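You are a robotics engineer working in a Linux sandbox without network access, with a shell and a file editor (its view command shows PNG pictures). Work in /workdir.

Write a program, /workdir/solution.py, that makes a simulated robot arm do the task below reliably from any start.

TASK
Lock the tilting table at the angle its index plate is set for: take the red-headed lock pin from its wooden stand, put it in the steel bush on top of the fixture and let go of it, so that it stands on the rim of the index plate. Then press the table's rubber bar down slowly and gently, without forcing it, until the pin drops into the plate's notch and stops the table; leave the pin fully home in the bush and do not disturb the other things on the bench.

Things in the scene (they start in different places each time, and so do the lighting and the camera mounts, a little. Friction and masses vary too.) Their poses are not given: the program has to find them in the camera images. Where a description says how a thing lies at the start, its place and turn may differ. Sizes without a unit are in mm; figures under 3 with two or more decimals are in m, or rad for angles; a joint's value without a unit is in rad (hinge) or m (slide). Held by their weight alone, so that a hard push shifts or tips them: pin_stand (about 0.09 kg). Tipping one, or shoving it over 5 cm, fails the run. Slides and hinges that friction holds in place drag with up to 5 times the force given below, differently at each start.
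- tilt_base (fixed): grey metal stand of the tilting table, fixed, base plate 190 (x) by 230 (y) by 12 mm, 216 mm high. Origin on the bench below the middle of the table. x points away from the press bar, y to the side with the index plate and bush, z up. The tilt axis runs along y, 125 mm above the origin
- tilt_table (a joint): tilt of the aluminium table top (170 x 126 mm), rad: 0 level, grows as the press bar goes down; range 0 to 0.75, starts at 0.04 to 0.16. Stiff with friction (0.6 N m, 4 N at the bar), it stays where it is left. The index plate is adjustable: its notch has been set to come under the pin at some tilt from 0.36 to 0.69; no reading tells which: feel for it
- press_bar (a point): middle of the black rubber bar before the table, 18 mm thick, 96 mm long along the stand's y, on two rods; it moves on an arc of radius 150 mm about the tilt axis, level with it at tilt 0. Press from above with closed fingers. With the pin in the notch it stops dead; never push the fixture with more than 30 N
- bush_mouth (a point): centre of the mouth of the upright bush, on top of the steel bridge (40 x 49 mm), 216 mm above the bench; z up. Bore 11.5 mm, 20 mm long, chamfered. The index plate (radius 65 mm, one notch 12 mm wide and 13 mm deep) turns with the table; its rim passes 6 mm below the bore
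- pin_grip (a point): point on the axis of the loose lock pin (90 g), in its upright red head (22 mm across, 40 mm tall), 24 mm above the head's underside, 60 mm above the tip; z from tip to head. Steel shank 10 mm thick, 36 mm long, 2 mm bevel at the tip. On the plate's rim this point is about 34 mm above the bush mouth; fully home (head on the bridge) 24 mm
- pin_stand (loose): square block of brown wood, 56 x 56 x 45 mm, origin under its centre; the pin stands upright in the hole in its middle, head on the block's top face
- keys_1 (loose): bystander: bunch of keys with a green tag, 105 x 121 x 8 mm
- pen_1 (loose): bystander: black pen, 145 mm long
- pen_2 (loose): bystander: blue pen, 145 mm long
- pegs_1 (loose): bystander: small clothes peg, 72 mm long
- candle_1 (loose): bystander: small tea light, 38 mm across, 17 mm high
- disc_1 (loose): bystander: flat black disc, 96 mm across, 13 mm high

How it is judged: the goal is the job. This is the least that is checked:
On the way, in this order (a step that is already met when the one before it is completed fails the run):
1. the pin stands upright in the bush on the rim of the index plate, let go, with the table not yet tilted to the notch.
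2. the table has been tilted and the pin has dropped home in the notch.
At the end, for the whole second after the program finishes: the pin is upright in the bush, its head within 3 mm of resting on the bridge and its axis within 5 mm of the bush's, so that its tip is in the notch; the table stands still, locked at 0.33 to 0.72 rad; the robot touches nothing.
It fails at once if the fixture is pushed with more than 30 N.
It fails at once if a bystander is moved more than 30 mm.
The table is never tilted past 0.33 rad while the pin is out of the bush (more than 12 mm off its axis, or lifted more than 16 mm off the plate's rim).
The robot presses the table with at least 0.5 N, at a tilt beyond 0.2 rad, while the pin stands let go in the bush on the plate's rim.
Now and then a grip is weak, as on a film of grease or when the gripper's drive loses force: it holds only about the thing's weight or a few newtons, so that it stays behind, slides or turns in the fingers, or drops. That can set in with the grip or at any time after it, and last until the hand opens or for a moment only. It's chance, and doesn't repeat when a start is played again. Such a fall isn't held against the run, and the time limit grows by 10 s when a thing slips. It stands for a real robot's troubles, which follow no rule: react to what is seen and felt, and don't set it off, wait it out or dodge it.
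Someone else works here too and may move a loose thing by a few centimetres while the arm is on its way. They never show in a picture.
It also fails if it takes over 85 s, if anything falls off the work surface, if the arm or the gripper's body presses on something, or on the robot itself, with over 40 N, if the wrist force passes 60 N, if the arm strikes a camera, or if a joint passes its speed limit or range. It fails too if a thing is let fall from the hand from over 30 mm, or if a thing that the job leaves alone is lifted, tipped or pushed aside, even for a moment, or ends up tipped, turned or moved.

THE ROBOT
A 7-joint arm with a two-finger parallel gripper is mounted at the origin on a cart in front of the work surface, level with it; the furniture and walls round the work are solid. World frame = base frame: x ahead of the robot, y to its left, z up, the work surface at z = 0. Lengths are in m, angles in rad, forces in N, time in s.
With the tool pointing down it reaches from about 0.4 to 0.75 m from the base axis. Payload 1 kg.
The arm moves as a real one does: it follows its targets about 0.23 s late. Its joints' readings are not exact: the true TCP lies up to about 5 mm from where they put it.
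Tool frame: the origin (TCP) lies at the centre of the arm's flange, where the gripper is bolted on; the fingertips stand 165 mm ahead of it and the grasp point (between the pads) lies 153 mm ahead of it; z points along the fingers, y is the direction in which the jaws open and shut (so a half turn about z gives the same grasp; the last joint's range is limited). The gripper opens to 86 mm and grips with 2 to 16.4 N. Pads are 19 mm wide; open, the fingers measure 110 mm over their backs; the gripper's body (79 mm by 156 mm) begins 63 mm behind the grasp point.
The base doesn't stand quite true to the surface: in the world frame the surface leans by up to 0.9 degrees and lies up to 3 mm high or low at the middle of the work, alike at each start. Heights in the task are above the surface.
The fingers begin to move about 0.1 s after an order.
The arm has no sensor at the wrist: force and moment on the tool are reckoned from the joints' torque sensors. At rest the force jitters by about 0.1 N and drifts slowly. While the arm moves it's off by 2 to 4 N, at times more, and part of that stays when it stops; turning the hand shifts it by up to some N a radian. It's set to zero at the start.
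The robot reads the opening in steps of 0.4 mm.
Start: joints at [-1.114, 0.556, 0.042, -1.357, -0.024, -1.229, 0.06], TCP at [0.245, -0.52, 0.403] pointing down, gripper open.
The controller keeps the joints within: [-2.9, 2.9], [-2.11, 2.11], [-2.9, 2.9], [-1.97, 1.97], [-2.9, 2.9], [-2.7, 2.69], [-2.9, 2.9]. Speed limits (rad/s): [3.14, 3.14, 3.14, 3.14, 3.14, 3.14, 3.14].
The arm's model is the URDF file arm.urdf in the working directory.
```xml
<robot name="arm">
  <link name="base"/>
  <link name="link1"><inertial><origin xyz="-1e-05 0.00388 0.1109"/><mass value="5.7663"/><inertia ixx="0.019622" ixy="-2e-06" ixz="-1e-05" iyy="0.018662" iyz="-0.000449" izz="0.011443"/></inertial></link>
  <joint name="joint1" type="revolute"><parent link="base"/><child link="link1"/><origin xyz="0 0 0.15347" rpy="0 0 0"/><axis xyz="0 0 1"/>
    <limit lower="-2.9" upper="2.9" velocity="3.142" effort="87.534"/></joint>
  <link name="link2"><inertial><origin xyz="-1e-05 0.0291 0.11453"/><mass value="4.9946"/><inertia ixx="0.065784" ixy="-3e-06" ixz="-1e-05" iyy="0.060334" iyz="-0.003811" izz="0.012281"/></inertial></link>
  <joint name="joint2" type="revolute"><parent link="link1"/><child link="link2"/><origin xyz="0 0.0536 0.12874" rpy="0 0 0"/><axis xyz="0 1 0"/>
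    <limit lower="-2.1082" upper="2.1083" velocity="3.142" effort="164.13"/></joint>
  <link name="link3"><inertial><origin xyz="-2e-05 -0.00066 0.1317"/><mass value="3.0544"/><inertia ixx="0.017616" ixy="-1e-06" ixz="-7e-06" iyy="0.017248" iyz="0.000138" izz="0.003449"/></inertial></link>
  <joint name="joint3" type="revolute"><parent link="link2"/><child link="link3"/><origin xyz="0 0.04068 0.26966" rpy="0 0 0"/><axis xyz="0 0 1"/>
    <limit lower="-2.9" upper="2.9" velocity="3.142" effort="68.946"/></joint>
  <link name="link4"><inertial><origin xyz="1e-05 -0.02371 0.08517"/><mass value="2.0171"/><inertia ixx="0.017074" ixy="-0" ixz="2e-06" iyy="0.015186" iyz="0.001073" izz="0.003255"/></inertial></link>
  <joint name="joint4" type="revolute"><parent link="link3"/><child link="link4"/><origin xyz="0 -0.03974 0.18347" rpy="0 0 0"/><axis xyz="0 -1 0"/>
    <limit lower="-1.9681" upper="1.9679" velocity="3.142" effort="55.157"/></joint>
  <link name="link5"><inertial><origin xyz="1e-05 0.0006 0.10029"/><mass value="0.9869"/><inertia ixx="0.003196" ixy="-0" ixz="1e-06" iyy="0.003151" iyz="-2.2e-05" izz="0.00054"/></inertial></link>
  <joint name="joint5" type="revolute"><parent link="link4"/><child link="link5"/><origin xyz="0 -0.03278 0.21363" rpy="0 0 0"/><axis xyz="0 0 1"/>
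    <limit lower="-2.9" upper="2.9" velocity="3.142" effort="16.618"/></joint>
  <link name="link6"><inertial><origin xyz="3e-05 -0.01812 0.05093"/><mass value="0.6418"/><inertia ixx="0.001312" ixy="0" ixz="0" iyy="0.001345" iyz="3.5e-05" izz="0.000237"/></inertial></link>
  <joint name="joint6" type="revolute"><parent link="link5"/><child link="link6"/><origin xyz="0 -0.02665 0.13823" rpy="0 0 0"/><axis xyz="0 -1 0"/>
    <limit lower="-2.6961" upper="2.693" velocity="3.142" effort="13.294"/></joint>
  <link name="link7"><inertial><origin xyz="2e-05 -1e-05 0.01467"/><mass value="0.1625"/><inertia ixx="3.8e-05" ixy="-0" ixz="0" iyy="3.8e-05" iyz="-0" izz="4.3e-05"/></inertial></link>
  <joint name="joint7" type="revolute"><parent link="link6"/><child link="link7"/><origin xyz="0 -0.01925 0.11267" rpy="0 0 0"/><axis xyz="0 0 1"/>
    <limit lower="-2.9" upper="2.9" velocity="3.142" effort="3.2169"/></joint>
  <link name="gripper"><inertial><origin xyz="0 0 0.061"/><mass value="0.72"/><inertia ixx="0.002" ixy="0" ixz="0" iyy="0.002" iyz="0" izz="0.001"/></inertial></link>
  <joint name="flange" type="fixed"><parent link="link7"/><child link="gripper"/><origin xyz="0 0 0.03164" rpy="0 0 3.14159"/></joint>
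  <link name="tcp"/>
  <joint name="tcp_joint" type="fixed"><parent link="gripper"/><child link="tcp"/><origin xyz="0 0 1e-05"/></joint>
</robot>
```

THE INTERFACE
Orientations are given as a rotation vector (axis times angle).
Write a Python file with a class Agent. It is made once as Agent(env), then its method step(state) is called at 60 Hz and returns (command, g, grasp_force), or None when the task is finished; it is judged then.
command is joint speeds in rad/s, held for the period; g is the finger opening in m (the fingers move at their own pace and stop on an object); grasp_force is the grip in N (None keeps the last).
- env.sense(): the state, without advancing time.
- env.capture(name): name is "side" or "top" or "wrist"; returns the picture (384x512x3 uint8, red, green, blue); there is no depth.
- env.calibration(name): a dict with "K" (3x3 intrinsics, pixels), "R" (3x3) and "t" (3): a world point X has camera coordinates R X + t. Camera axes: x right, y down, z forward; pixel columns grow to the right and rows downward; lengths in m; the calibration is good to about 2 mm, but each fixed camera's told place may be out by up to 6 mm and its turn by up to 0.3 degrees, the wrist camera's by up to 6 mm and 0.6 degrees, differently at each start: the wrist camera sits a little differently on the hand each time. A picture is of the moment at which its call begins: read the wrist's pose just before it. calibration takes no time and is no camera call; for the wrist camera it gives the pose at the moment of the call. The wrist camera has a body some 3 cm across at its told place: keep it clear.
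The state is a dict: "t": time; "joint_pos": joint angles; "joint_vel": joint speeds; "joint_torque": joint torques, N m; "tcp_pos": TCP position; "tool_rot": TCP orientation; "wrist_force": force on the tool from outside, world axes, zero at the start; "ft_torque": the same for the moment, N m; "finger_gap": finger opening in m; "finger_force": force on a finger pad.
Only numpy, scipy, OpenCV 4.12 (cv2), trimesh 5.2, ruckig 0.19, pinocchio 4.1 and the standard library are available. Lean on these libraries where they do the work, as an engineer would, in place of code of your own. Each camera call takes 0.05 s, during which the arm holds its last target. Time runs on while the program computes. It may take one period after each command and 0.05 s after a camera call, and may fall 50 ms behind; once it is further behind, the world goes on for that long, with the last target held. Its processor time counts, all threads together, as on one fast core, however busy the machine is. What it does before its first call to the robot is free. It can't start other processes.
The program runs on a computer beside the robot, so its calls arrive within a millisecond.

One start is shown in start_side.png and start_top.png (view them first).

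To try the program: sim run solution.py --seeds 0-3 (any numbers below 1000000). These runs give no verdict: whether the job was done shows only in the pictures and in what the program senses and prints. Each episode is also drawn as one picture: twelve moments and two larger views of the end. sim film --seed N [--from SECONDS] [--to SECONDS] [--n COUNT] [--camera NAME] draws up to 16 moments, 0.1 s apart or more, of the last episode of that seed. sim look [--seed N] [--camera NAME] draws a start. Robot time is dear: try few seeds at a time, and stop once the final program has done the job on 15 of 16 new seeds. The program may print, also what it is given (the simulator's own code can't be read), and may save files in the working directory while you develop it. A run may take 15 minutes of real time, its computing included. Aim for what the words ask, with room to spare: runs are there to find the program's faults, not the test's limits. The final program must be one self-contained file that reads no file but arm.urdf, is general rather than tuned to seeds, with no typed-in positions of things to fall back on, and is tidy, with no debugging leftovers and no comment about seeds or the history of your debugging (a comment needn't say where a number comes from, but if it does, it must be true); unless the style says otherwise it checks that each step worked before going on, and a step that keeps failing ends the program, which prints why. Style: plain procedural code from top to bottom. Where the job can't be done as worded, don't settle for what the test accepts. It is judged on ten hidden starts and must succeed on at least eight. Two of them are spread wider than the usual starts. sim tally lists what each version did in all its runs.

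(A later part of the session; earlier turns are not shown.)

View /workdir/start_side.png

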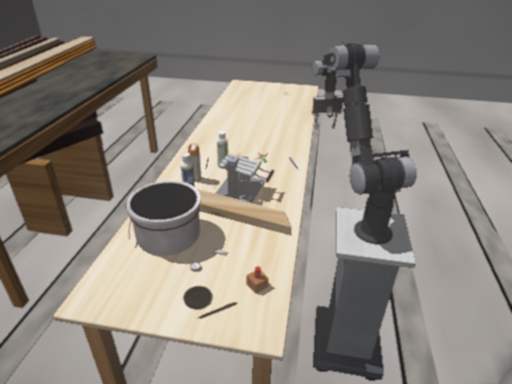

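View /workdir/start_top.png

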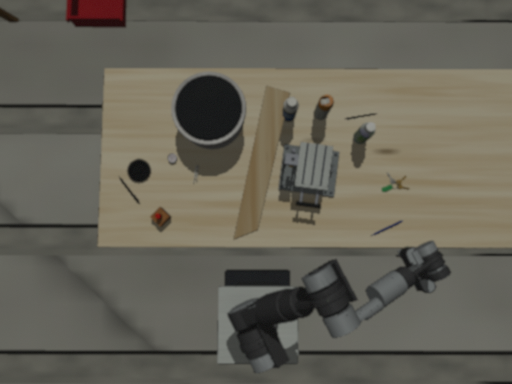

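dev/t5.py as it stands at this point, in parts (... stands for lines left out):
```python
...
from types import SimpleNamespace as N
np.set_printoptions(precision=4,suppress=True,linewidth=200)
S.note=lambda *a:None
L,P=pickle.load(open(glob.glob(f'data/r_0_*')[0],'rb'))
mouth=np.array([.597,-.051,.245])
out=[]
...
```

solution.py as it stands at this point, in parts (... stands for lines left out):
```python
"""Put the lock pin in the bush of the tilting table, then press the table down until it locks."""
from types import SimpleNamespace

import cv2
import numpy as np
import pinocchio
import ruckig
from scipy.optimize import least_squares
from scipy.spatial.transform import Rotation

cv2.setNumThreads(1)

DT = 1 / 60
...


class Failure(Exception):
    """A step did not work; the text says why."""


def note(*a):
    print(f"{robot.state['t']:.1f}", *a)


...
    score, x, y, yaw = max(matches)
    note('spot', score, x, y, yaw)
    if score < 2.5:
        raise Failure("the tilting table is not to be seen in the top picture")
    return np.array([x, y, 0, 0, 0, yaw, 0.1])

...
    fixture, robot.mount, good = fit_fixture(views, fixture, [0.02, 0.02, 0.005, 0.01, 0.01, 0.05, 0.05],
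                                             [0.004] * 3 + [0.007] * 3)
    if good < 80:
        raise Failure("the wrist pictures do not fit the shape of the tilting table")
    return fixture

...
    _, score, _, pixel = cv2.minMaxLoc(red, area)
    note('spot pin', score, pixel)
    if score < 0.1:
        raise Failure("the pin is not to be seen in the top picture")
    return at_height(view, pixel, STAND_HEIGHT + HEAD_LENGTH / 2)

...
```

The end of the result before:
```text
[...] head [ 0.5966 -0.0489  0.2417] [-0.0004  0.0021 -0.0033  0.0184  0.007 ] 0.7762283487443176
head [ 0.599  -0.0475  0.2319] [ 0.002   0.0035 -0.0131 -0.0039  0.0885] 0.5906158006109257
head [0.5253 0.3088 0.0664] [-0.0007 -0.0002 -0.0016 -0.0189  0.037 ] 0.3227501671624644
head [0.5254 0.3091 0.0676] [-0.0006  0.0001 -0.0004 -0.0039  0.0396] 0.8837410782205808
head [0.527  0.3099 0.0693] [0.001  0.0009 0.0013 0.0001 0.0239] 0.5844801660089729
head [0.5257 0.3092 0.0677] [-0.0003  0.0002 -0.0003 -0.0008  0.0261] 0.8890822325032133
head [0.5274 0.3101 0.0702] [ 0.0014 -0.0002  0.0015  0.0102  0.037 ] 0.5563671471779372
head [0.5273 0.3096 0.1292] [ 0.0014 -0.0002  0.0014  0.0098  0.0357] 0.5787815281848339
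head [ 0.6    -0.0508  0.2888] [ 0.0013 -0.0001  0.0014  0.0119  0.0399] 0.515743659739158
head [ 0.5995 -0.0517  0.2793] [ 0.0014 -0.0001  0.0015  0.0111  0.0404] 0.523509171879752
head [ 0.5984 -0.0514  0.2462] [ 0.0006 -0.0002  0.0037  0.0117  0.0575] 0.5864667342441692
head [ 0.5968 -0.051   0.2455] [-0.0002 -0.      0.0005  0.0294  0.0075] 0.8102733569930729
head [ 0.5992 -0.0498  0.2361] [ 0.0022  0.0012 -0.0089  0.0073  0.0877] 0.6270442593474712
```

```bash
cd /workdir; cat >> dev/t6.py <<'E'
r=.0107;S.HEAD_SHAPE=np.vstack([np.c_[r*np.cos(a),r*np.sin(a),z+0*a] for z in(-.02,.02)])
ims=[]
for i,near in[(4,c),(5,c),(8,W[8].point),(12,m)]:
    v=W[i];o=outl(v,near);p,R,e=S.fit_head([(v,o)],near,np.eye(3),[.02,.02,.02,.03,.03]);cc=np.int32(o.mean(0))
    im=cv2.resize(np.uint8(255*(v.image[cc[1]-45:cc[1]+45,cc[0]-45:cc[0]+45]/255)**.6),None,fx=9,fy=9,interpolation=cv2.INTER_NEAREST)
    for q in o: cv2.circle(im,tuple(np.int32((q-cc+45.5)*9)),2,(0,255,0),-1)
    h=cv2.convexHull(np.int32((S.project(v,S.HEAD_SHAPE@R.T+p)-cc+45.5)*9));cv2.polylines(im,[h],True,(0,255,255))
    ims.append(im)
cv2.imwrite('pics/a.png',np.vstack([np.hstack(ims[:2]),np.hstack(ims[2:])])[:,:,::-1])
E
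python3 dev/t6.py | tail -4
```

View /workdir/pics/a.png

View /workdir/pics/c.png

```text
head [0.5246 0.3087 0.0659] [-0.0014 -0.0003 -0.0021 -0.0088  0.0484] 0.7649369581112779
head [0.5258 0.3093 0.0675] [-0.0002  0.0003 -0.0005  0.0037  0.0183] 0.5627629809403629
head [ 0.5985 -0.0505  0.2866] [-0.0002 -0.0001 -0.0009  0.0152  0.0246] 0.5259104069869807
head [ 0.5966 -0.0495  0.2427] [-0.0004  0.0015 -0.0023  0.0207  0.0072] 0.7759700883205358
```

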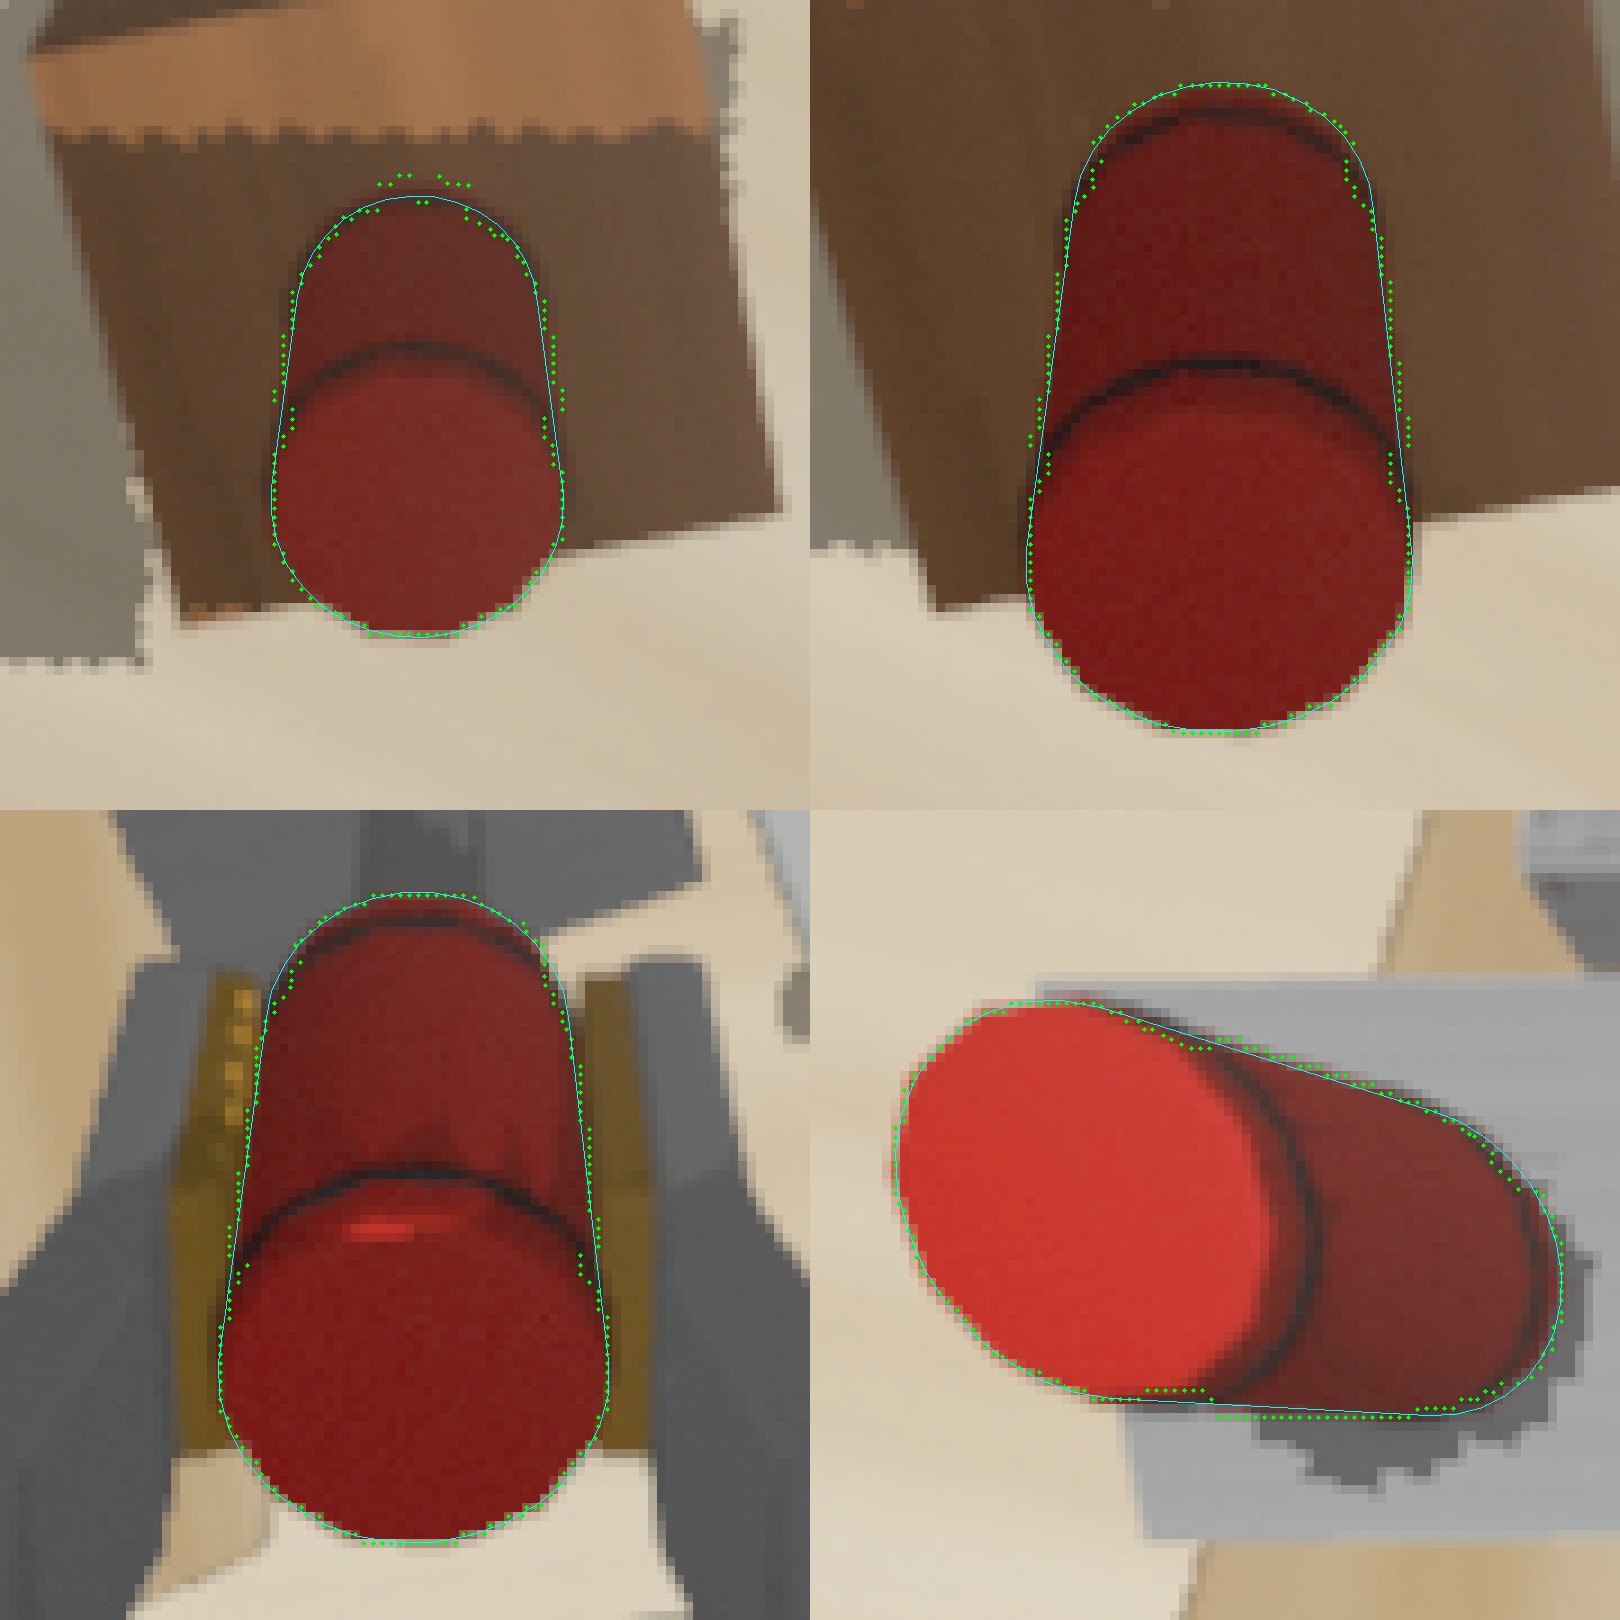

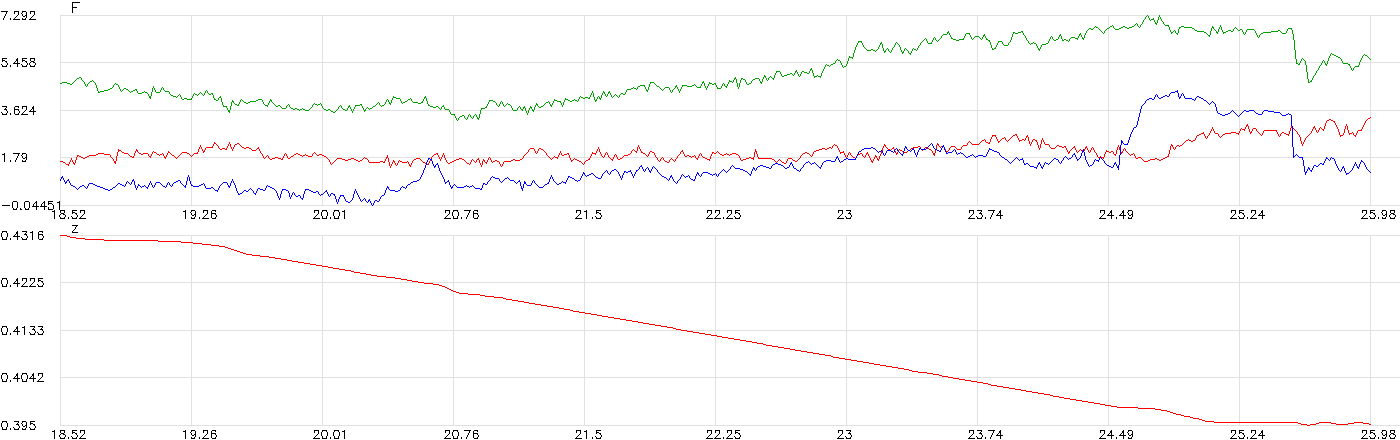

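```bash
cd /workdir; cp solution.py dev/v1_solution.py; cat > solution.py <<'E'
"""Put the lock pin in the bush of the tilting table, then press the table down until it locks.

1. The top camera gives the rough places of the pin and the fixture.
2. Three wrist pictures are fitted to the fixture's edges. This gives the fixture's pose and the wrist camera's mount.
3. The pin is found by the outline of its red head, gripped, measured in the hand and felt into the bush.
4. The closed fingers follow the bar's arc until the side camera sees the pin drop and the table is felt to stop.

Whatever takes time is a generator that yields one command per period. Units are m, rad, N and s.
A hand pose is (x, y, z of the grasp point, yaw, lean); a fixture is (x, y, z, roll, pitch, yaw, tilt of the table);
a pin is (centre of the head, axes with z from tip to head), and a hold is a pin in the hand's frame.
"""
from types import SimpleNamespace

import cv2
import numpy as np
import pinocchio
import ruckig
from scipy.optimize import least_squares

cv2.setNumThreads(1)

DT = 1 / 60
X, Y, Z = np.eye(3)
TRIES = 4

# The robot
MODEL = pinocchio.buildModelFromUrdf("arm.urdf")
DATA = MODEL.createData()
TCP = MODEL.getFrameId("tcp")
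JOINT_LOW = np.array([-2.87, -2.08, -2.87, -1.94, -2.87, -2.66, -2.87])
JOINT_HIGH = np.array([2.87, 2.08, 2.87, -0.3, 2.87, 2.66, 2.87])  # the elbow stays bent
JOINT_SPEED = 2.4
GRASP_POINT = 0.153  # ahead of the TCP
FINGERTIP = 0.012  # ahead of the grasp point
OPEN = 0.086
GRIP = 16.4
WORK_AREA = np.array([[0.25, -0.75], [1.0, 0.75]])
TRAVEL_HEIGHT = 0.285

# The fixture
AXIS_HEIGHT = 0.125
TABLE_TOP = 0.018  # above the tilt axis
GROOVES = (-0.035, 0.0, 0.035)
GROOVE_HALF_WIDTH = 0.0035
BAR_ARM = 0.150
BAR_RADIUS = 0.009
BUSH = np.array([0.0, 0.087, 0.216])
BORE_RADIUS = 0.00575
RIM_DEPTH = 0.026  # from the bush's mouth down to the index plate
PIN_DROP = 0.010
LOCKED_TILT = (0.33, 0.72)
PRESS_LIMIT = 26.0

# The pin
HEAD_RADIUS = 0.011
HEAD_LENGTH = 0.040
CENTRE_TO_TIP = 0.056
HEIGHT_IN_STAND = 0.065

robot = SimpleNamespace()


class Failure(Exception):
    """A step did not work; the text says why."""


def note(*a):  # DEV
    print(f"{robot.state['t']:.1f}", *a)  # DEV


# ---------------------------------------------------------------- geometry

def turn(vector):
    return pinocchio.exp3(np.asarray(vector, float))


def unit(vector):
    return vector / np.linalg.norm(vector)


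def bearing(vector):
    return np.arctan2(vector[1], vector[0])


def heading(yaw):
    return np.array([np.cos(yaw), np.sin(yaw), 0.0])


def hand_axes(yaw, lean):
    """The tool frame: pointing down with the camera towards yaw, then the fingers swung that way by lean."""
    return turn(yaw * Z) @ turn(-lean * Y) @ np.diag([1.0, -1.0, -1.0])


def hand_frame(q):
    pinocchio.framesForwardKinematics(MODEL, DATA, q)
    flange = DATA.oMf[TCP]
    return flange.translation + GRASP_POINT * flange.rotation[:, 2], flange.rotation.copy()


def solve_joints(q, pose, rounds=3):
    """Damped least-squares inverse kinematics; the third joint is left where it is."""
    axes = hand_axes(*pose[3:])
    for _ in range(rounds):
        point, now = hand_frame(q)
        error = np.r_[pose[:3] - point - GRASP_POINT * (axes - now)[:, 2], pinocchio.log3(axes @ now.T)]
        jacobian = pinocchio.computeFrameJacobian(MODEL, DATA, q, TCP, pinocchio.LOCAL_WORLD_ALIGNED)
        jacobian[:, 2] = 0
        step = jacobian.T @ np.linalg.solve(jacobian @ jacobian.T + 1e-4 * np.eye(6), error)
        q = np.clip(q + step / max(1, np.abs(step).max() / 0.2), JOINT_LOW, JOINT_HIGH)
    return q


def reachable(pose):
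    point, axes = hand_frame(solve_joints(robot.target, pose, 40))
    return np.linalg.norm(point - pose[:3]) < 0.0005 and np.linalg.norm(axes - hand_axes(*pose[3:])) < 0.005


# ---------------------------------------------------------------- motion

def command(pose):
    """One period with the arm's target at a hand pose."""
    speed = (solve_joints(robot.target, pose) - robot.target) / DT
    speed /= max(1, np.abs(speed).max() / JOINT_SPEED)
    robot.pose, robot.target = pose, robot.target + speed * DT
    robot.state = yield speed, robot.opening, GRIP
    robot.force = robot.force + 0.3 * (robot.state["wrist_force"] - robot.force)


def grasp_point():
    return hand_frame(robot.state["joint_pos"])[0]


def pause(seconds):
    for _ in range(round(seconds / DT)):
        yield from command(robot.pose)


def settle():
    """Wait, for a second at most, until the arm has caught up with its target."""
    for _ in range(60):
        yield from command(robot.pose)
        if np.abs(robot.state["joint_pos"] - robot.target).max() < 0.001:
            return


def halt():
    """Pull the target back to where the arm is."""
    yield from command(np.r_[grasp_point(), robot.pose[3:]])


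def move(point, yaw=None, lean=None, speed=0.45, check=None):
    """A straight move of the hand. check is called every period and may raise Failure."""
    start = robot.pose
    way = np.r_[point, start[3] if yaw is None else yaw, start[4] if lean is None else lean] - start
    length = max(np.linalg.norm(way * [1, 1, 1, 0.25, 0.4]), 1e-5)
    request, path = ruckig.InputParameter(1), ruckig.Trajectory(1)
    request.target_position = [length]
    request.max_velocity, request.max_acceleration, request.max_jerk = [speed], [1.0], [8.0]
    ruckig.Ruckig(1).calculate(request, path)
    for t in np.arange(DT, path.duration + DT, DT):
        yield from command(start + way * path.at_time(min(t, path.duration))[0][0] / length)
        if check:
            check()


def rise():
    yield from move(np.r_[robot.pose[:2], max(robot.pose[2], TRAVEL_HEIGHT)])


def set_fingers(opening):
    robot.opening = opening
    yield from pause(0.2)
    gaps = []
    while len(gaps) < 90 and (len(gaps) < 8 or abs(gaps[-1] - gaps[-8]) > 0.0005):
        yield from command(robot.pose)
        gaps.append(robot.state["finger_gap"])


# ---------------------------------------------------------------- cameras

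def remounted(view, mount):
    """A wrist view with the camera shifted by mount[:3] on the hand and turned by mount[3:]."""
    return SimpleNamespace(**{**vars(view), "eye": view.eye + view.axes @ mount[:3], "R": turn(mount[3:]) @ view.R})


def look(name):
    state, told = robot.env.sense(), robot.env.calibration(name)
    view = SimpleNamespace(image=robot.env.capture(name), K=told["K"], R=told["R"], eye=-told["R"].T @ told["t"])
    view.point, view.axes = hand_frame(state["joint_pos"])
    view.gap = state["finger_gap"]
    return remounted(view, robot.mount) if name == "wrist" else view


def project(view, points):
    seen = (points - view.eye) @ view.R.T @ view.K.T
    return seen[..., :2] / seen[..., 2:]


def at_height(view, pixel, height):
    ray = view.R.T @ np.linalg.solve(view.K, [*pixel, 1.0])
    return view.eye + ray * (height - view.eye[2]) / ray[2]


def gradients(image):
    smooth = cv2.GaussianBlur(image.astype(np.float32), (0, 0), 0.8)
    return cv2.Sobel(smooth, -1, 1, 0) / 8, cv2.Sobel(smooth, -1, 0, 1) / 8


def slopes(gradient, pixels, normals):
    """The gradient of each colour along each normal, at one row of pixels per normal."""
    along_u, along_v = (cv2.remap(g, pixels.astype(np.float32), None, cv2.INTER_CUBIC) for g in gradient)
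    return along_u * normals[:, 0, None, None] + along_v * normals[:, 1, None, None]


# ---------------------------------------------------------------- seeing the fixture

def spot_fixture(view):
    """The fixture's rough pose from the top picture, by its three dark grooves and its black bar."""
    cell, half = 0.004, 45
    corner = np.r_[WORK_AREA[0] - half * cell / 2, AXIS_HEIGHT + TABLE_TOP]
    size = ((WORK_AREA[1] - WORK_AREA[0]) / cell + half).astype(int)
    warp = view.K @ view.R @ np.column_stack([cell * X, cell * Y, corner - view.eye])
    plan = cv2.warpPerspective(view.image, warp, tuple(size), flags=cv2.INTER_LINEAR | cv2.WARP_INVERSE_MAP)
    dark = cv2.morphologyEx(np.log(plan.astype(np.float32).mean(2) + 10), cv2.MORPH_BLACKHAT, np.ones((9, 9)))
    dark = np.minimum(dark, 0.5)
    dy, dx = np.mgrid[-half:half + 1, -half:half + 1] * cell
    matches = []
    for yaw in np.radians(np.arange(-90, 91, 3)):
        u, v = dx * np.cos(yaw) + dy * np.sin(yaw), dy * np.cos(yaw) - dx * np.sin(yaw)
        pattern = sum(np.exp(-((v - y) / 0.005) ** 2) for y in GROOVES) * (u > -0.072)
        pattern += (abs(u + BAR_ARM) < BAR_RADIUS) & (abs(v) < 0.048)
        inside = ((abs(u) < 0.08) | (abs(u + BAR_ARM) < 0.025)) & (abs(v) < 0.057)
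        pattern = unit((pattern - pattern[inside].mean()) * inside).astype(np.float32)
        _, score, _, place = cv2.minMaxLoc(cv2.matchTemplate(dark, pattern, cv2.TM_CCORR))
        matches.append((score, *(corner[:2] + (np.array(place) + half) * cell), yaw))
    score, x, y, yaw = max(matches)
    note('spot', np.array([score, x, y, yaw]))  # DEV
    if score < 2.5:
        raise Failure("the tilting table is not to be seen in the top picture")
    return np.array([x, y, 0, 0, 0, yaw, 0.1])


def edge(start, end, count, dark_left=False):
    """Samples of a straight edge, as rows of (point, direction, whether its left side is known to be the darker)."""
    start, end = np.array(start), np.array(end)
    return np.c_[np.linspace(start, end, count), np.tile(unit(end - start), (count, 1)), np.full(count, dark_left)]


def circle(radius, count):
    angle = np.linspace(0, 2 * np.pi, count, endpoint=False)
    return radius * np.c_[np.cos(angle), np.sin(angle), np.zeros(count)]


TABLE_EDGES = np.vstack(
    [edge((0.085, -0.058, 0), (0.085, 0.058, 0), 20)]
    + [edge((-0.06, y, 0), (0.08, y, 0), 10) for y in (-0.0625, 0.0625)]
    + [edge((-0.06, y - GROOVE_HALF_WIDTH, 0), (0.08, y - GROOVE_HALF_WIDTH, 0), 14, True) for y in GROOVES]
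    + [edge((0.08, y + GROOVE_HALF_WIDTH, 0), (-0.06, y + GROOVE_HALF_WIDTH, 0), 14, True) for y in GROOVES])
BRIDGE_EDGES = np.vstack(
    [edge((x, -0.017, 0), (x, 0.026, 0), 14) for x in (-0.02, 0.02)]
    + [edge((-0.017, y, 0), (0.017, y, 0), 12) for y in (-0.02, 0.029)]
    + [np.c_[circle(BORE_RADIUS, 24), np.cross(Z, circle(1, 24)), np.ones(24)]])
BAR_EDGE = edge((0, -0.044, 0), (0, 0.044, 0), 16, True)
PAD_EDGE = edge((-0.006, 0, 0), (0.006, 0, 0), 8)


def stand_axes(fixture):
    return turn([fixture[3], fixture[4], 0]) @ turn(fixture[5] * Z)


def on_fixture(fixture, point):
    return fixture[:3] + stand_axes(fixture) @ point


def table_frame(fixture, tilt):
    return on_fixture(fixture, AXIS_HEIGHT * Z), stand_axes(fixture) @ turn(-tilt * Y)


def expected_edges(view, fixture):
    """The edges of table, bridge and bar in the world, and last those of the two fingertips."""
    hinge, table = table_frame(fixture, fixture[6])
    bar = hinge - BAR_ARM * table[:, 0]
    sight = table.T @ (view.eye - bar)
    side = BAR_RADIUS * table @ unit(np.array([sight[2], 0, -sight[0]]))
    parts = [(TABLE_EDGES, hinge + TABLE_TOP * table[:, 2], table),
             (BRIDGE_EDGES, on_fixture(fixture, BUSH), stand_axes(fixture)),
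             (BAR_EDGE, bar + side, table),
             (BAR_EDGE, bar - side, table * [-1, -1, 1])]
    parts += [(PAD_EDGE, view.point + view.axes @ [0, y, FINGERTIP], view.axes) for y in (-view.gap / 2, view.gap / 2)]
    return np.vstack([np.c_[e[:, :3] @ axes.T + origin, e[:, 3:6] @ axes.T, e[:, 6]] for e, origin, axes in parts])


def match_edges(view, gradient, fixture, shift, reach):
    """Search the picture across each expected edge, after sliding all of them together by up to shift pixels."""
    edges = expected_edges(view, fixture)
    pixels = project(view, edges[:, :3])
    along = project(view, edges[:, :3] + 1e-4 * edges[:, 3:6]) - pixels
    normals = np.c_[-along[:, 1], along[:, 0]] / np.linalg.norm(along, axis=1)[:, None]

    def strength(places):
        slope = slopes(gradient, places, normals)
        return np.where(edges[:, 6:] > 0, slope.mean(2), np.abs(slope).mean(2))

    u, v = pixels.T
    clear_of_fingers = (v < 215) | ((abs(u - view.K[0, 2]) < 55) & (v < 320))
    usable = clear_of_fingers & (u > 8) & (u < view.image.shape[1] - 8) & (v > 8)
    if shift:
        shifts = np.mgrid[-shift:shift + 1, -shift:shift + 1].reshape(2, -1).T
        scores = np.clip(strength(pixels[:, None] + shifts), -0.08, 0.08)[usable].sum(0)
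        pixels = pixels + shifts[cv2.GaussianBlur(scores.reshape(2 * shift + 1, -1), (0, 0), 1.5).argmax()]
    else:
        usable[-2 * len(PAD_EDGE):] = True
    steps = np.arange(-reach, reach + 0.01, 0.1)
    profile = strength(pixels[:, None] + steps[:, None] * normals[:, None])
    best = (profile * np.exp(-0.5 * (steps / reach) ** 2)).argmax(1)
    usable &= (best > 0) & (best < len(steps) - 1) & (profile.max(1) > 0.015)
    return usable, (pixels + steps[best, None] * normals)[usable], normals[usable]


def fit_fixture(views, fixture, spread):
    """Fit the fixture and the wrist camera's mount; spread is how far each of their 7 + 6 values may be out."""
    gradient = [gradients(np.log(view.image + np.float32(15))) for view in views]
    guess, change = np.r_[fixture, np.zeros(6)], np.zeros(13)

    def misfit(change):
        values = guess + change * spread
        errors = []
        for view, (usable, pixels, normals) in zip(views, matches):
            view = remounted(view, values[7:])
            errors.append(((project(view, expected_edges(view, values[:7])[usable, :3]) - pixels) * normals).sum(1))
        return np.concatenate(errors + [0.5 * change])

    for shift, reach in ((28, 6), (0, 5), (0, 4), (0, 3), (0, 2)):
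        values = guess + change * spread
        matches = [match_edges(remounted(view, values[7:]), g, values[:7], shift, reach)
                   for view, g in zip(views, gradient)]
        result = least_squares(misfit, change, loss="soft_l1" if reach > 4 else "cauchy", f_scale=0.5, max_nfev=8)
        change = result.x
    values = guess + change * spread
    note('fit', values, np.sum(abs(result.fun[:-13]) < 0.8) / len(views), np.median(abs(result.fun)))  # DEV
    if np.sum(abs(result.fun[:-13]) < 0.8) < 110 * len(views):
        raise Failure("the wrist pictures do not fit the shape of the tilting table")
    return values[:7], values[7:]


# ---------------------------------------------------------------- seeing the pin

def redness(image):
    """High on the pin's head, lit or shaded; at or below zero on wood, orange and grey."""
    r, g, b = np.moveaxis(image.astype(np.float32), 2, 0)
    return (r - g - 2 * abs(g - b)) / (r + 15)


def spot_pin(view):
    """The pin's rough place from the top picture."""
    (x0, y0), (x1, y1) = WORK_AREA
    corners = np.array([[x0, y0, 0], [x1, y0, 0], [x1, y1, 0], [x0, y1, 0]])
    area = cv2.fillPoly(np.zeros(view.image.shape[:2], np.uint8), [np.int32(project(view, corners))], 1)
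    _, score, _, pixel = cv2.minMaxLoc(cv2.GaussianBlur(redness(view.image), (0, 0), 1.0), area)
    note('spot pin', score, pixel)  # DEV
    if score < 0.15:
        raise Failure("the pin is not to be seen in the top picture")
    return at_height(view, pixel, HEIGHT_IN_STAND)


def head_outline(view, near):
    """Evenly spaced points on the convex outline of the head-sized red patch that lies closest to a point."""
    mask = cv2.morphologyEx(np.uint8(redness(view.image) > 0.15), cv2.MORPH_CLOSE, np.ones((5, 5)))
    radius = view.K[0, 0] * HEAD_RADIUS / np.linalg.norm(near - view.eye)
    patches = [patch[:, 0] for patch in cv2.findContours(mask, cv2.RETR_EXTERNAL, cv2.CHAIN_APPROX_NONE)[0]
               if 1.5 < cv2.contourArea(patch) / radius ** 2 < 30]
    if not patches:
        raise Failure("the pin is not to be seen in the wrist picture")
    border = min(patches, key=lambda patch: np.linalg.norm(patch.mean(0) - project(view, near)))
    along = np.roll(border, 3, 0) - np.roll(border, -3, 0)
    normals = np.c_[along[:, 1], -along[:, 0]] / np.maximum(np.linalg.norm(along, axis=1), 1)[:, None]
    steps = np.arange(-1.5, 2.5, 0.25)
    fall = slopes(gradients(view.image), border[:, None] + steps[:, None] * normals[:, None], normals) @ [-1, 2, -1]
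    weight = np.maximum(fall, 0.01) ** 2
    hull = cv2.convexHull(np.float32(border + (weight @ steps / weight.sum(1))[:, None] * normals))[:, 0]
    loop = np.vstack([hull, hull[:1]])
    run = np.r_[0, np.cumsum(np.linalg.norm(np.diff(loop, axis=0), axis=1))]
    return np.column_stack([np.interp(np.linspace(0, run[-1], 80, endpoint=False), run, c) for c in loop.T])


HEAD_SHAPE = np.vstack([circle(HEAD_RADIUS, 32) + end * HEAD_LENGTH / 2 * Z for end in (-1, 1)])


def fit_pin(sightings, pin, spread):
    """Fit the head to (view, outline) pairs; spread is how far it may be out along its x, y, z and about its x, y.

    Returns the pin and the remaining error in pixels.
    """
    def moved(change):
        shift = change * spread
        return pin[0] + pin[1] @ shift[:3], pin[1] @ turn([shift[3], shift[4], 0])

    def misfit(change):
        centre, axes = moved(change)
        errors = []
        for view, outline in sightings:
            corners = project(view, HEAD_SHAPE @ axes.T + centre)
            hull = corners[cv2.convexHull(np.float32(corners), returnPoints=False)[:, 0]]
            sides = np.roll(hull, -1, 0) - hull
            normals = np.c_[sides[:, 1], -sides[:, 0]] / np.linalg.norm(sides, axis=1)[:, None]
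            errors.append((outline @ normals.T - (hull * normals).sum(1)).max(1))
        return np.concatenate(errors + [change])

    result = least_squares(misfit, np.zeros(5), loss="soft_l1", f_scale=0.5, max_nfev=30)
    note('head', moved(result.x)[0], result.x * spread, np.percentile(abs(result.fun[:-5]), 80))  # DEV
    return moved(result.x), np.percentile(abs(result.fun[:-5]), 80)


def shank_contrast(view, pin):
    """How clearly the picture shows something as wide as the shank at the pin's tip end."""
    centre, axes = pin
    spine = centre - np.linspace(HEAD_LENGTH / 2 + 0.005, CENTRE_TO_TIP - 0.004, 12)[:, None] * axes[:, 2]
    across = unit(np.cross(axes[:, 2], centre - view.eye))
    pixels = project(view, spine[:, None] + np.linspace(-0.009, 0.009, 19)[:, None] * across)
    profile = np.median(cv2.remap(np.log(view.image + np.float32(15)), np.float32(pixels), None, cv2.INTER_LINEAR), 0)
    return min(np.linalg.norm(profile[5:14] - profile[side], axis=1).mean() for side in (1, -2))


def recognise_pin(sightings, height):
    """Fit the pin both upright and lying, and return the one that fits better, with its error."""
    view, outline = sightings[-1]
    middle = outline.mean(0)
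    centre = at_height(view, middle, height)
    upright = fit_pin(sightings, (centre, np.eye(3)), [0.02, 0.02, 0.05, 0.02, 0.02])
    long_way = np.linalg.svd(outline - middle, full_matrices=False)[2][0]
    axis = unit(at_height(view, middle + long_way, height) - centre)
    lying = fit_pin(sightings, (centre, np.column_stack([Z, np.cross(axis, Z), axis])), [0.05, 0.02, 0.02, 0.5, 0.05])
    if upright[1] < lying[1] + 0.2:
        return upright
    centre, axes = lying[0]
    ends = [(centre, axes), (centre, axes * [1, -1, -1])]
    note('shank', [shank_contrast(view, pin) for pin in ends])  # DEV
    return max(ends, key=lambda pin: shank_contrast(view, pin)), lying[1]


def head_row(centre):
    """The row in the side picture of the red patch near a point, or NaN if there is none."""
    view = look("side")
    u, v = project(view, centre).astype(int)
    rows = np.maximum(redness(view.image[max(v - 14, 0):v + 15, max(u - 12, 0):u + 13]) - 0.1, 0).sum(1)
    return rows @ np.arange(len(rows)) / rows.sum() if rows.sum() > 1 else np.nan


# ---------------------------------------------------------------- step 1: survey the fixture

def survey_fixture():
    """Look at the fixture with the hand turned three ways, which tells the camera's mount from the fixture's pose."""
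    fixture = spot_fixture(look("top"))
    for attempt in range(1, TRIES + 1):
        views = []
        for x, y, swing in ((-0.04, 0.05, -1.3), (-0.10, 0.0, 0.0), (-0.04, 0.0, 1.3)):
            yield from move(on_fixture(fixture, [x, y, TRAVEL_HEIGHT + 0.01 * (attempt - 1)]), fixture[5] + swing, 0.0)
            yield from settle()
            if not views:
                robot.target = robot.state["joint_pos"].copy()  # the first reading was of an arm not yet at rest
            views.append(look("wrist"))
        try:
            spread = [0.02, 0.02, 0.005, 0.01, 0.01, 0.05, 0.05] + [0.004] * 3 + [0.007] * 3
            fixture, robot.mount = fit_fixture(views, fixture, np.array(spread))
            return fixture
        except Failure as why:
            print("Survey:", why)
    raise Failure("the fixture could not be measured")


def inspect_bush(fixture):
    """Go to where the camera sees bush and table. Returns the view, and the head's height over the bridge or None."""
    yield from rise()
    yield from move(on_fixture(fixture, [-0.10, 0, TRAVEL_HEIGHT]), fixture[5], 0.0)
    yield from settle()
    view = look("wrist")
    home, axes = on_fixture(fixture, BUSH + HEAD_LENGTH / 2 * Z), stand_axes(fixture)
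    try:
        (centre, _), error = fit_pin([(view, head_outline(view, home))], (home, axes), [0.0005, 0.0005, 0.02, 0.03, 0.03])
    except Failure:
        return view, None
    offset = axes.T @ (centre - home)
    note('height', offset)  # DEV
    return view, offset[2] if error < 2 and np.linalg.norm(offset[:2]) < 0.005 else None


# ---------------------------------------------------------------- step 2: take the pin

def find_pin(place):
    """Look at the pin from above and then from nearer by, until both pictures show it in the same place."""
    for _ in range(TRIES):
        yaw = bearing(place)
        yield from rise()
        yield from move(np.r_[place[:2], TRAVEL_HEIGHT] - 0.07 * heading(yaw), yaw, 0.0)
        yield from settle()
        view = look("wrist")
        far = view, head_outline(view, place)
        pin, _ = recognise_pin([far], place[2])
        yield from move(np.r_[pin[0][:2], min(pin[0][2] + 0.11, TRAVEL_HEIGHT + 0.02)])
        yield from settle()
        view = look("wrist")
        near = view, head_outline(view, pin[0])
        place = at_height(view, near[1].mean(0), pin[0][2])
        pin, error = recognise_pin([far, near], place[2])
        if error < 1.5:
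            return pin
    raise Failure("the pictures of the pin do not agree")


def grip_angles(pin, fixture):
    """Yaw and lean for the grip: across a lying pin; on an upright one, leaning if the far bush needs the reach."""
    centre, axes = pin
    yaw = bearing(centre)
    if axes[2, 2] < 0.9:
        return yaw + (bearing(axes[:, 2]) - yaw + np.pi / 2) % np.pi - np.pi / 2, 0.0
    above_bush = on_fixture(fixture, BUSH + (CENTRE_TO_TIP + 0.025) * Z)
    return yaw, next((lean for lean in (0.0, 0.1, 0.2) if reachable(np.r_[above_bush, bearing(above_bush), lean])), 0.3)


def check_grip():
    if abs(robot.state["finger_gap"] - 2 * HEAD_RADIUS) > 0.004:
        raise Failure("the pin's head is not between the fingers")


def measure_hold(hold):
    """Where the pin is in the hand now. Between the pads it can only slide and pitch."""
    check_grip()
    view = look("wrist")
    pin = view.point + view.axes @ hold[0], view.axes @ hold[1]
    (centre, axes), error = fit_pin([(view, head_outline(view, pin[0]))], pin, [0.003, 1e-5, 0.01, 1e-5, 0.02])
    if error > 3:
        raise Failure("the pin cannot be made out in the hand")
    hold = view.axes.T @ (centre - view.point), view.axes.T @ axes
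    note('hold', hold[0], 'tip', tip_of(hold), 'lean', lean_of(hold), robot.state["finger_force"])  # DEV
    return hold


def tip_of(pin):
    return pin[0] - CENTRE_TO_TIP * pin[1][:, 2]


def lean_of(hold):
    """The lean of the hand that stands the held pin upright."""
    return np.arctan2(hold[1][0, 2], -hold[1][2, 2])


def lower_to(point):
    """Lower the open hand, stopping if it meets something."""
    tare = robot.force

    def check_free():
        if (robot.force - tare)[2] > 8:
            raise Failure("the hand met something on its way down to the pin")

    yield from move(point, speed=0.06, check=check_free)
    yield from settle()
    check_free()


def take_pin(pin, fixture):
    """Grip the pin's head, lift it a little and see that it came along. Returns the hold."""
    yaw, lean = grip_angles(pin, fixture)
    robot.opening = OPEN if pin[1][2, 2] > 0.9 else 0.05
    for height, tolerance in ((0.05, 0.1), (0.006, 0.004)):
        if height > 0.01:
            yield from move(pin[0] + height * Z, yaw, lean)
            yield from settle()
        else:
            yield from lower_to(pin[0] + height * Z)
        view = look("wrist")
        seen, error = fit_pin([(view, head_outline(view, pin[0]))], pin, np.r_[np.where(abs(pin[1][2]) > 0.7, 0.001, 0.02), 0.01, 0.01])
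        if error > 3 or np.linalg.norm(seen[0] - pin[0]) > tolerance:
            raise Failure("the pin has been moved")
        pin = seen
    yield from move(pin[0] + max(0.0, 0.004 - 0.1 * pin[0][2] + 0.001) * Z, speed=0.06)
    yield from settle()
    yield from set_fingers(0.0)
    point, axes = hand_frame(robot.state["joint_pos"])
    axis = axes.T @ pin[1][:, 2]
    gripped = measure_hold((axes.T @ (pin[0] - point) * [1, 0, 1], turn(np.arctan2(axis[0], axis[2]) * Y)))
    yield from move(point + 0.025 * Z, speed=0.1, check=check_grip)
    yield from settle()
    hold = measure_hold(gripped)
    slip = np.linalg.norm(tip_of(hold) - tip_of(gripped))
    if slip > 0.003:
        yield from move(point + min(slip, 0.025) * Z, speed=0.1)
        yield from settle()
        raise Failure("the pin slid in the fingers and has been put back")
    return hold


# ---------------------------------------------------------------- step 3: put the pin in the bush

def feed_pin(mouth, tip, depth):
    """Lower the tip to a depth below the mouth, giving way sideways. Returns the depth at which it came to rest."""
    yield from pause(0.1)
    tare = robot.force
    while True:
        force = robot.force - tare
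        reached = (mouth - grasp_point() - tip)[2]
        if force[2] > 4.5 or reached > depth - 0.002:
            break
        sideways = force * [1, 1, 0]
        sideways *= max(0, 1 - 2 / max(np.linalg.norm(sideways), 1e-6))
        yield from command(robot.pose + DT * np.r_[0.001 * sideways - 0.01 * Z, 0, 0])
        check_grip()
    if force[2] > 4.5:
        yield from halt()
    note('feed', reached, force)  # DEV
    yield from settle()


def insert_pin(fixture, hold):
    mouth = on_fixture(fixture, BUSH)
    lean = lean_of(hold)
    yaw = bearing(mouth) if abs(lean) < 0.5 else bearing(mouth) - 1.4 if lean > 0 else bearing(mouth) + np.pi - 1.4

    def tip():
        return hand_axes(yaw, lean) @ tip_of(hold)

    if abs(lean) < 0.5:
        yield from move(robot.pose[:3] + 0.05 * Z, check=check_grip)
    else:
        yield from move(np.r_[robot.pose[:2], TRAVEL_HEIGHT], yaw, check=check_grip)
    beside = 0.07 * unit((robot.pose[:3] - mouth) * [1, 1, 0])
    yield from move(mouth + beside + 0.02 * Z - tip(), yaw, lean, 0.35, check_grip)
    yield from settle()
    hold = measure_hold(hold)
    lean = lean_of(hold)
    yield from move(mouth + beside + 0.015 * Z - tip(), yaw, lean, 0.1, check_grip)
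    yield from move(mouth + 0.015 * Z - tip(), speed=0.15, check=check_grip)
    yield from settle()
    hold = measure_hold(hold)

    for offset in np.vstack([np.zeros(3), circle(0.0045, 6)]):
        yield from move(mouth + offset + 0.005 * Z - tip(), speed=0.05, check=check_grip)
        yield from settle()
        yield from feed_pin(mouth, tip(), 0.012)
        hold = measure_hold(hold)
        if (mouth - grasp_point() - tip())[2] > 0.008:
            break
        yield from move(np.r_[robot.pose[:2], mouth[2] + 0.005 - tip()[2]], speed=0.05, check=check_grip)
    else:
        raise Failure("the pin does not find the bush")
    yield from feed_pin(mouth, tip(), RIM_DEPTH + 0.002)
    hold = measure_hold(hold)
    note('depth', mouth - grasp_point() - tip())  # DEV


def let_go():
    """Open the fingers and back away along them."""
    yield from halt()
    yield from set_fingers(0.06)
    robot.opening = OPEN
    yield from move(robot.pose[:3] - 0.036 * hand_axes(*robot.pose[3:])[:, 2], speed=0.2)


def relocate_pin():
    """Find the pin in the top picture again, moving the arm out of the way if it hides it."""
    try:
        return spot_pin(look("top"))
    except Failure:
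        yield from rise()
        yield from move(robot.start[:3], *robot.start[3:])
        yield from settle()
        return spot_pin(look("top"))


def place_pin(place, fixture):
    for _ in range(TRIES):
        taken = False
        try:
            pin = yield from find_pin(place)
            hold = yield from take_pin(pin, fixture)
            taken = True
            yield from insert_pin(fixture, hold)
        except Failure as why:
            print("Pin:", why)
        yield from let_go()
        if taken:
            _, height = yield from inspect_bush(fixture)
            if height is not None and height < PIN_DROP + 0.005:
                return
            place = yield from relocate_pin()
    raise Failure("the pin could not be put in the bush")


# ---------------------------------------------------------------- step 4: press the table down

def pressing_pose(fixture, tilt, slide, lean):
    """The hand pose with the closed fingertips on the bar at a tilt, slid towards the tilt axis by slide."""
    hinge, table = table_frame(fixture, tilt)
    fingers = hand_axes(fixture[5], lean)[:, 2]
    return np.r_[hinge - (BAR_ARM - slide) * table[:, 0] - (BAR_RADIUS + FINGERTIP) * fingers, fixture[5], lean]


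def press_bar(fixture):
    """Follow the bar's arc until the pin has dropped and the table stops, or until the force reaches its limit."""
    for lean in np.arange(0.3, -0.31, -0.05):  # as near along the arc as the arm's reach allows
        if all(reachable(pressing_pose(fixture, tilt, -0.008, lean)) for tilt in (-0.2, 0.1, 0.4, 0.78)):
            break
    else:
        raise Failure("the bar is out of reach")
    note('lean', lean)  # DEV
    robot.opening = 0.0
    tilt, slide = fixture[6] - 0.05, 0.0
    start = pressing_pose(fixture, tilt, slide, lean)
    yield from move(start[:3] - 0.035 * hand_axes(fixture[5], lean)[:, 2], *start[3:])
    yield from move(start[:3], speed=0.1)
    yield from settle()
    yield from pause(0.2)

    tare, head = robot.force, on_fixture(fixture, BUSH + (HEAD_LENGTH / 2 + PIN_DROP) * Z)
    side = look("side")
    drop_rows = (project(side, head - PIN_DROP * Z) - project(side, head))[1]
    rows, pushes, dropped = [head_row(head)], [], None
    clock = next_look = robot.env.sense()["t"]
    while tilt < 0.80:
        force = robot.force - tare
        radial, _, push = table_frame(fixture, tilt)[1].T @ force
        pushes.append(push)
        if np.linalg.norm(force) > PRESS_LIMIT:
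            break
        if dropped and (push > dropped.drag + 3 or tilt > dropped.tilt + 0.1):
            break
        if not dropped and clock >= next_look:
            next_look = clock + 0.3
            rows.append(head_row(head))
            if rows[-1] - rows[0] > 0.6 * drop_rows:
                dropped = SimpleNamespace(tilt=tilt, drag=np.median(pushes[-45:]))
                note('dropped', dropped, rows[-1] - rows[0], drop_rows, np.ptp(rows[:-2]), max(pushes))  # DEV
        step, clock = np.clip(robot.state["t"] - clock, DT, 0.1), robot.state["t"]
        speed = (0.004 if dropped else 0.007) * np.clip((PRESS_LIMIT + 1 - np.linalg.norm(force)) / 10, 0.25, 1)
        tilt += speed / BAR_ARM * step
        slide = np.clip(slide + 0.0004 * radial * step, -0.008, 0.004)  # keeps the push along the arc
        yield from command(pressing_pose(fixture, tilt, slide, lean))
    note('stop', tilt, slide, table_frame(fixture, tilt)[1].T @ force)  # DEV
    yield from move(pressing_pose(fixture, tilt - 0.15, slide, lean)[:3], speed=0.08)
    yield from move(robot.pose[:3] - 0.03 * hand_axes(fixture[5], lean)[:, 2], speed=0.2)
    robot.opening = OPEN
    return tilt - max(push, 0) / 2400 / BAR_ARM


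def lock_table(fixture):
    for _ in range(TRIES):
        tilt = yield from press_bar(fixture)
        view, height = yield from inspect_bush(fixture)
        fixture = np.r_[fixture[:6], tilt]
        fixture[6] = fit_fixture([view], fixture, np.r_[[0.001] * 6, 0.1, [1e-5] * 6])[0][6]
        if height is None:
            raise Failure("the pin is no longer in the bush")
        if height < 0.004 and LOCKED_TILT[0] < fixture[6] < LOCKED_TILT[1]:
            print(f"Locked at {fixture[6]:.2f} rad with the pin home.")
            return
        print(f"Table: at {fixture[6]:.2f} rad the pin's head is still {1000 * height:.0f} mm over the bridge")
    raise Failure("the pin does not drop home")


# ---------------------------------------------------------------- the job

def job():
    place = spot_pin(look("top"))
    fixture = yield from survey_fixture()
    yield from place_pin(place, fixture)
    yield from lock_table(fixture)


class Agent:
    def __init__(self, env):
        robot.env, robot.state = env, env.sense()
        robot.target = robot.state["joint_pos"].copy()
        point, axes = hand_frame(robot.target)
        robot.pose = robot.start = np.r_[point, bearing(axes[:, 0]), np.arcsin(axes[2, 0])]
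        robot.opening, robot.force, robot.mount = OPEN, np.zeros(3), np.zeros(6)
        self.job, self.started = job(), False

    def step(self, state):
        try:
            order = self.job.send(state if self.started else None)
        except StopIteration:
            return None
        except Failure as why:
            print("Stopped:", why)
            return None
        self.started = True
        return order
E
cat > dev/t7.py <<'E'
import sys,glob,pickle
sys.path.insert(0,'.')
import solution as S,numpy as np,cv2
from types import SimpleNamespace as N
np.set_printoptions(precision=4,suppress=True,linewidth=200)
S.note=lambda *a:print(*a)
L,P=pickle.load(open(glob.glob(f'data/r_0_*')[0],'rb'))
W=[N(**v,axes=v['rot']) for n,t,v in P if n=='wrist']
outl=S.head_outline
for r in(.011,.0108):
  print(r)
  S.HEAD_SHAPE=np.vstack([S.circle(r,32)+z*S.Z for z in(-.02,.02)])
  c=np.array([.526,.309,.068]);s=[(W[i],outl(W[i],c)) for i in(3,4,5)]
  for k in s: S.fit_pin([k],(c,np.eye(3)),[.02,.02,.02,.01,.01])
  S.fit_pin(s,(c,np.eye(3)),[.02,.02,.02,.03,.03])
  for i in (6,7,8,9,10):
    v=W[i];S.fit_pin([(v,outl(v,v.point))],(v.point,v.rot@np.diag([1,-1,-1.])),[.003,1e-5,.01,1e-5,.02])
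  m=np.array([.5972,-.0508,.2356])
  for i in (12,14): S.fit_pin([(W[i],outl(W[i],m))],(m,np.eye(3)),[.0005,.0005,.02,.03,.03])
# kinematics of the sideways hold
R=S.robot;R.target=np.array([0.5,0.6,.042,-1.36,-.02,-1.2,0]);R.state={'t':0}
for mouth in([.6,-.05,.25],[.68,-.2,.25],[.72,-.2,.25],[.56,0,.25]):
  for lean in(1.57,-1.57):
    b=S.bearing(mouth);yaw=b-1.4 if lean>0 else b+np.pi-1.4
    q=R.target.copy();p0=np.r_[.53,.25,.285,.5,0];p1=np.r_[.53,.25,.285,yaw,0];p2=np.r_[np.array(mouth)+[0,.07,.04],yaw,lean];p3=np.r_[mouth,yaw,lean]
    mx=0;e=0
    for a,c in((p0,p1),(p1,p2),(p2,p3)):
      for s in np.linspace(0,1,100):
        p=a+s*(c-a);q2=S.solve_joints(q,p);mx=max(mx,abs(q2-q).max()*(s>0));q=q2;e=max(e,np.linalg.norm(S.hand_frame(q)[0]-p[:3])*(s>.05))
    print(mouth,lean,q,mx,e)
E
python3 dev/t7.py
```

```text
0.011
head [0.5243 0.3082 0.0572] [-0.0017 -0.0008 -0.0108 -0.0081  0.0333] 0.2135603337257976
head [0.5243 0.3085 0.0641] [-0.0017 -0.0005 -0.0039 -0.0001  0.0185] 0.5763684562372305
head [0.525  0.3089 0.066 ] [-0.001  -0.0001 -0.002   0.0021  0.0199] 0.5237198065576195
head [0.5254 0.309  0.0667] [-0.0006  0.     -0.0013 -0.0156  0.0492] 0.6102946663145644
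head [0.5248 0.3087 0.0656] [-0.0016 -0.     -0.003   0.      0.0094] 0.5046419843398781
head [0.5247 0.3082 0.1248] [-0.0016 -0.     -0.003   0.      0.0111] 0.48844448881855557
head [ 0.5972 -0.0504  0.2844] [-0.0015 -0.     -0.003   0.      0.0134] 0.4792063720649822
head [ 0.5966 -0.0513  0.2748] [-0.0015 -0.     -0.0029  0.      0.0138] 0.42397475607431834
head [ 0.5954 -0.0509  0.2418] [-0.0024 -0.     -0.0008  0.      0.0312] 0.5043406319328029
head [ 0.5967 -0.0503  0.244 ] [-0.0005  0.0005  0.0084  0.0497  0.0097] 0.4441741396838836
head [ 0.599  -0.0486  0.2338] [ 0.0018  0.0022 -0.0018  0.0262  0.0848] 0.4702840402408854
0.0108
head [0.5248 0.3085 0.061 ] [-0.0012 -0.0005 -0.007  -0.0086  0.034 ] 0.21307814995755622
head [0.5254 0.3091 0.0667] [-0.0006  0.0001 -0.0013 -0.0015  0.0238] 0.6135776491559455
head [0.5262 0.3095 0.0679] [ 0.0002  0.0005 -0.0001 -0.0005  0.0274] 0.5401288886999625
head [0.5255 0.3091 0.0671] [-0.0005  0.0001 -0.0009 -0.009   0.0387] 0.6094876078391849
head [0.5258 0.3093 0.0673] [-0.0004 -0.     -0.0013  0.      0.0153] 0.5739030754716226
head [0.5257 0.3088 0.1265] [-0.0004 -0.     -0.0013  0.      0.0173] 0.584982909847173
head [ 0.5983 -0.0505  0.2861] [-0.0004 -0.     -0.0013  0.      0.0196] 0.6097971525031938
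head [ 0.5978 -0.0514  0.2766] [-0.0003 -0.     -0.0012  0.      0.0204] 0.5374299685522601
head [ 0.5966 -0.051   0.2435] [-0.0012 -0.      0.001   0.      0.0378] 0.6436037722255038
head [ 0.5968 -0.0509  0.2451] [-0.0004 -0.0001  0.0095  0.0436  0.0094] 0.4736224663271749
head [ 0.5992 -0.0502  0.2367] [0.002  0.0006 0.0011 0.0348 0.084 ] 0.45456146007855736
[0.6, -0.05, 0.25] 1.57 [ 0.3634  1.0231  0.042  -1.5188 -1.3414 -1.7653  2.5694] 0.02003172961503541 1.3248740351579564e-10
[0.6, -0.05, 0.25] -1.57 [ 0.3634  1.0231  0.042  -1.5188 -1.3414 -1.7653 -0.5722] 0.015016432511439227 1.3248748669823115e-10
[0.68, -0.2, 0.25] 1.57 [ 0.0931  1.1978  0.042  -1.0812 -1.4524 -1.7648  2.2948] 0.02208132769411475 8.378083258155092e-10
[0.68, -0.2, 0.25] -1.57 [ 0.0931  1.1978  0.042  -1.0812 -1.4524 -1.7648 -0.8468] 0.016103468015238986 8.378084458586011e-10
[0.72, -0.2, 0.25] 1.57 [ 0.0898  1.2893  0.042  -0.8629 -1.4917 -1.7606  2.1636] 0.021928756064025112 3.809909399757134e-09
[0.72, -0.2, 0.25] -1.57 [ 0.0898  1.2893  0.042  -0.8629 -1.4917 -1.7606 -0.978 ] 0.017289253215973854 3.8099097267177245e-09
[0.56, 0, 0.25] 1.57 [ 0.4809  0.9715  0.042  -1.6569 -1.2926 -1.7607  2.6606] 0.01919191919191965 8.141269443256037e-11
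[0.56, 0, 0.25] -1.57 [ 0.4809  0.9715  0.042  -1.6569 -1.2926 -1.7607 -0.481 ] 0.015472346243067009 8.141265900781345e-11
```

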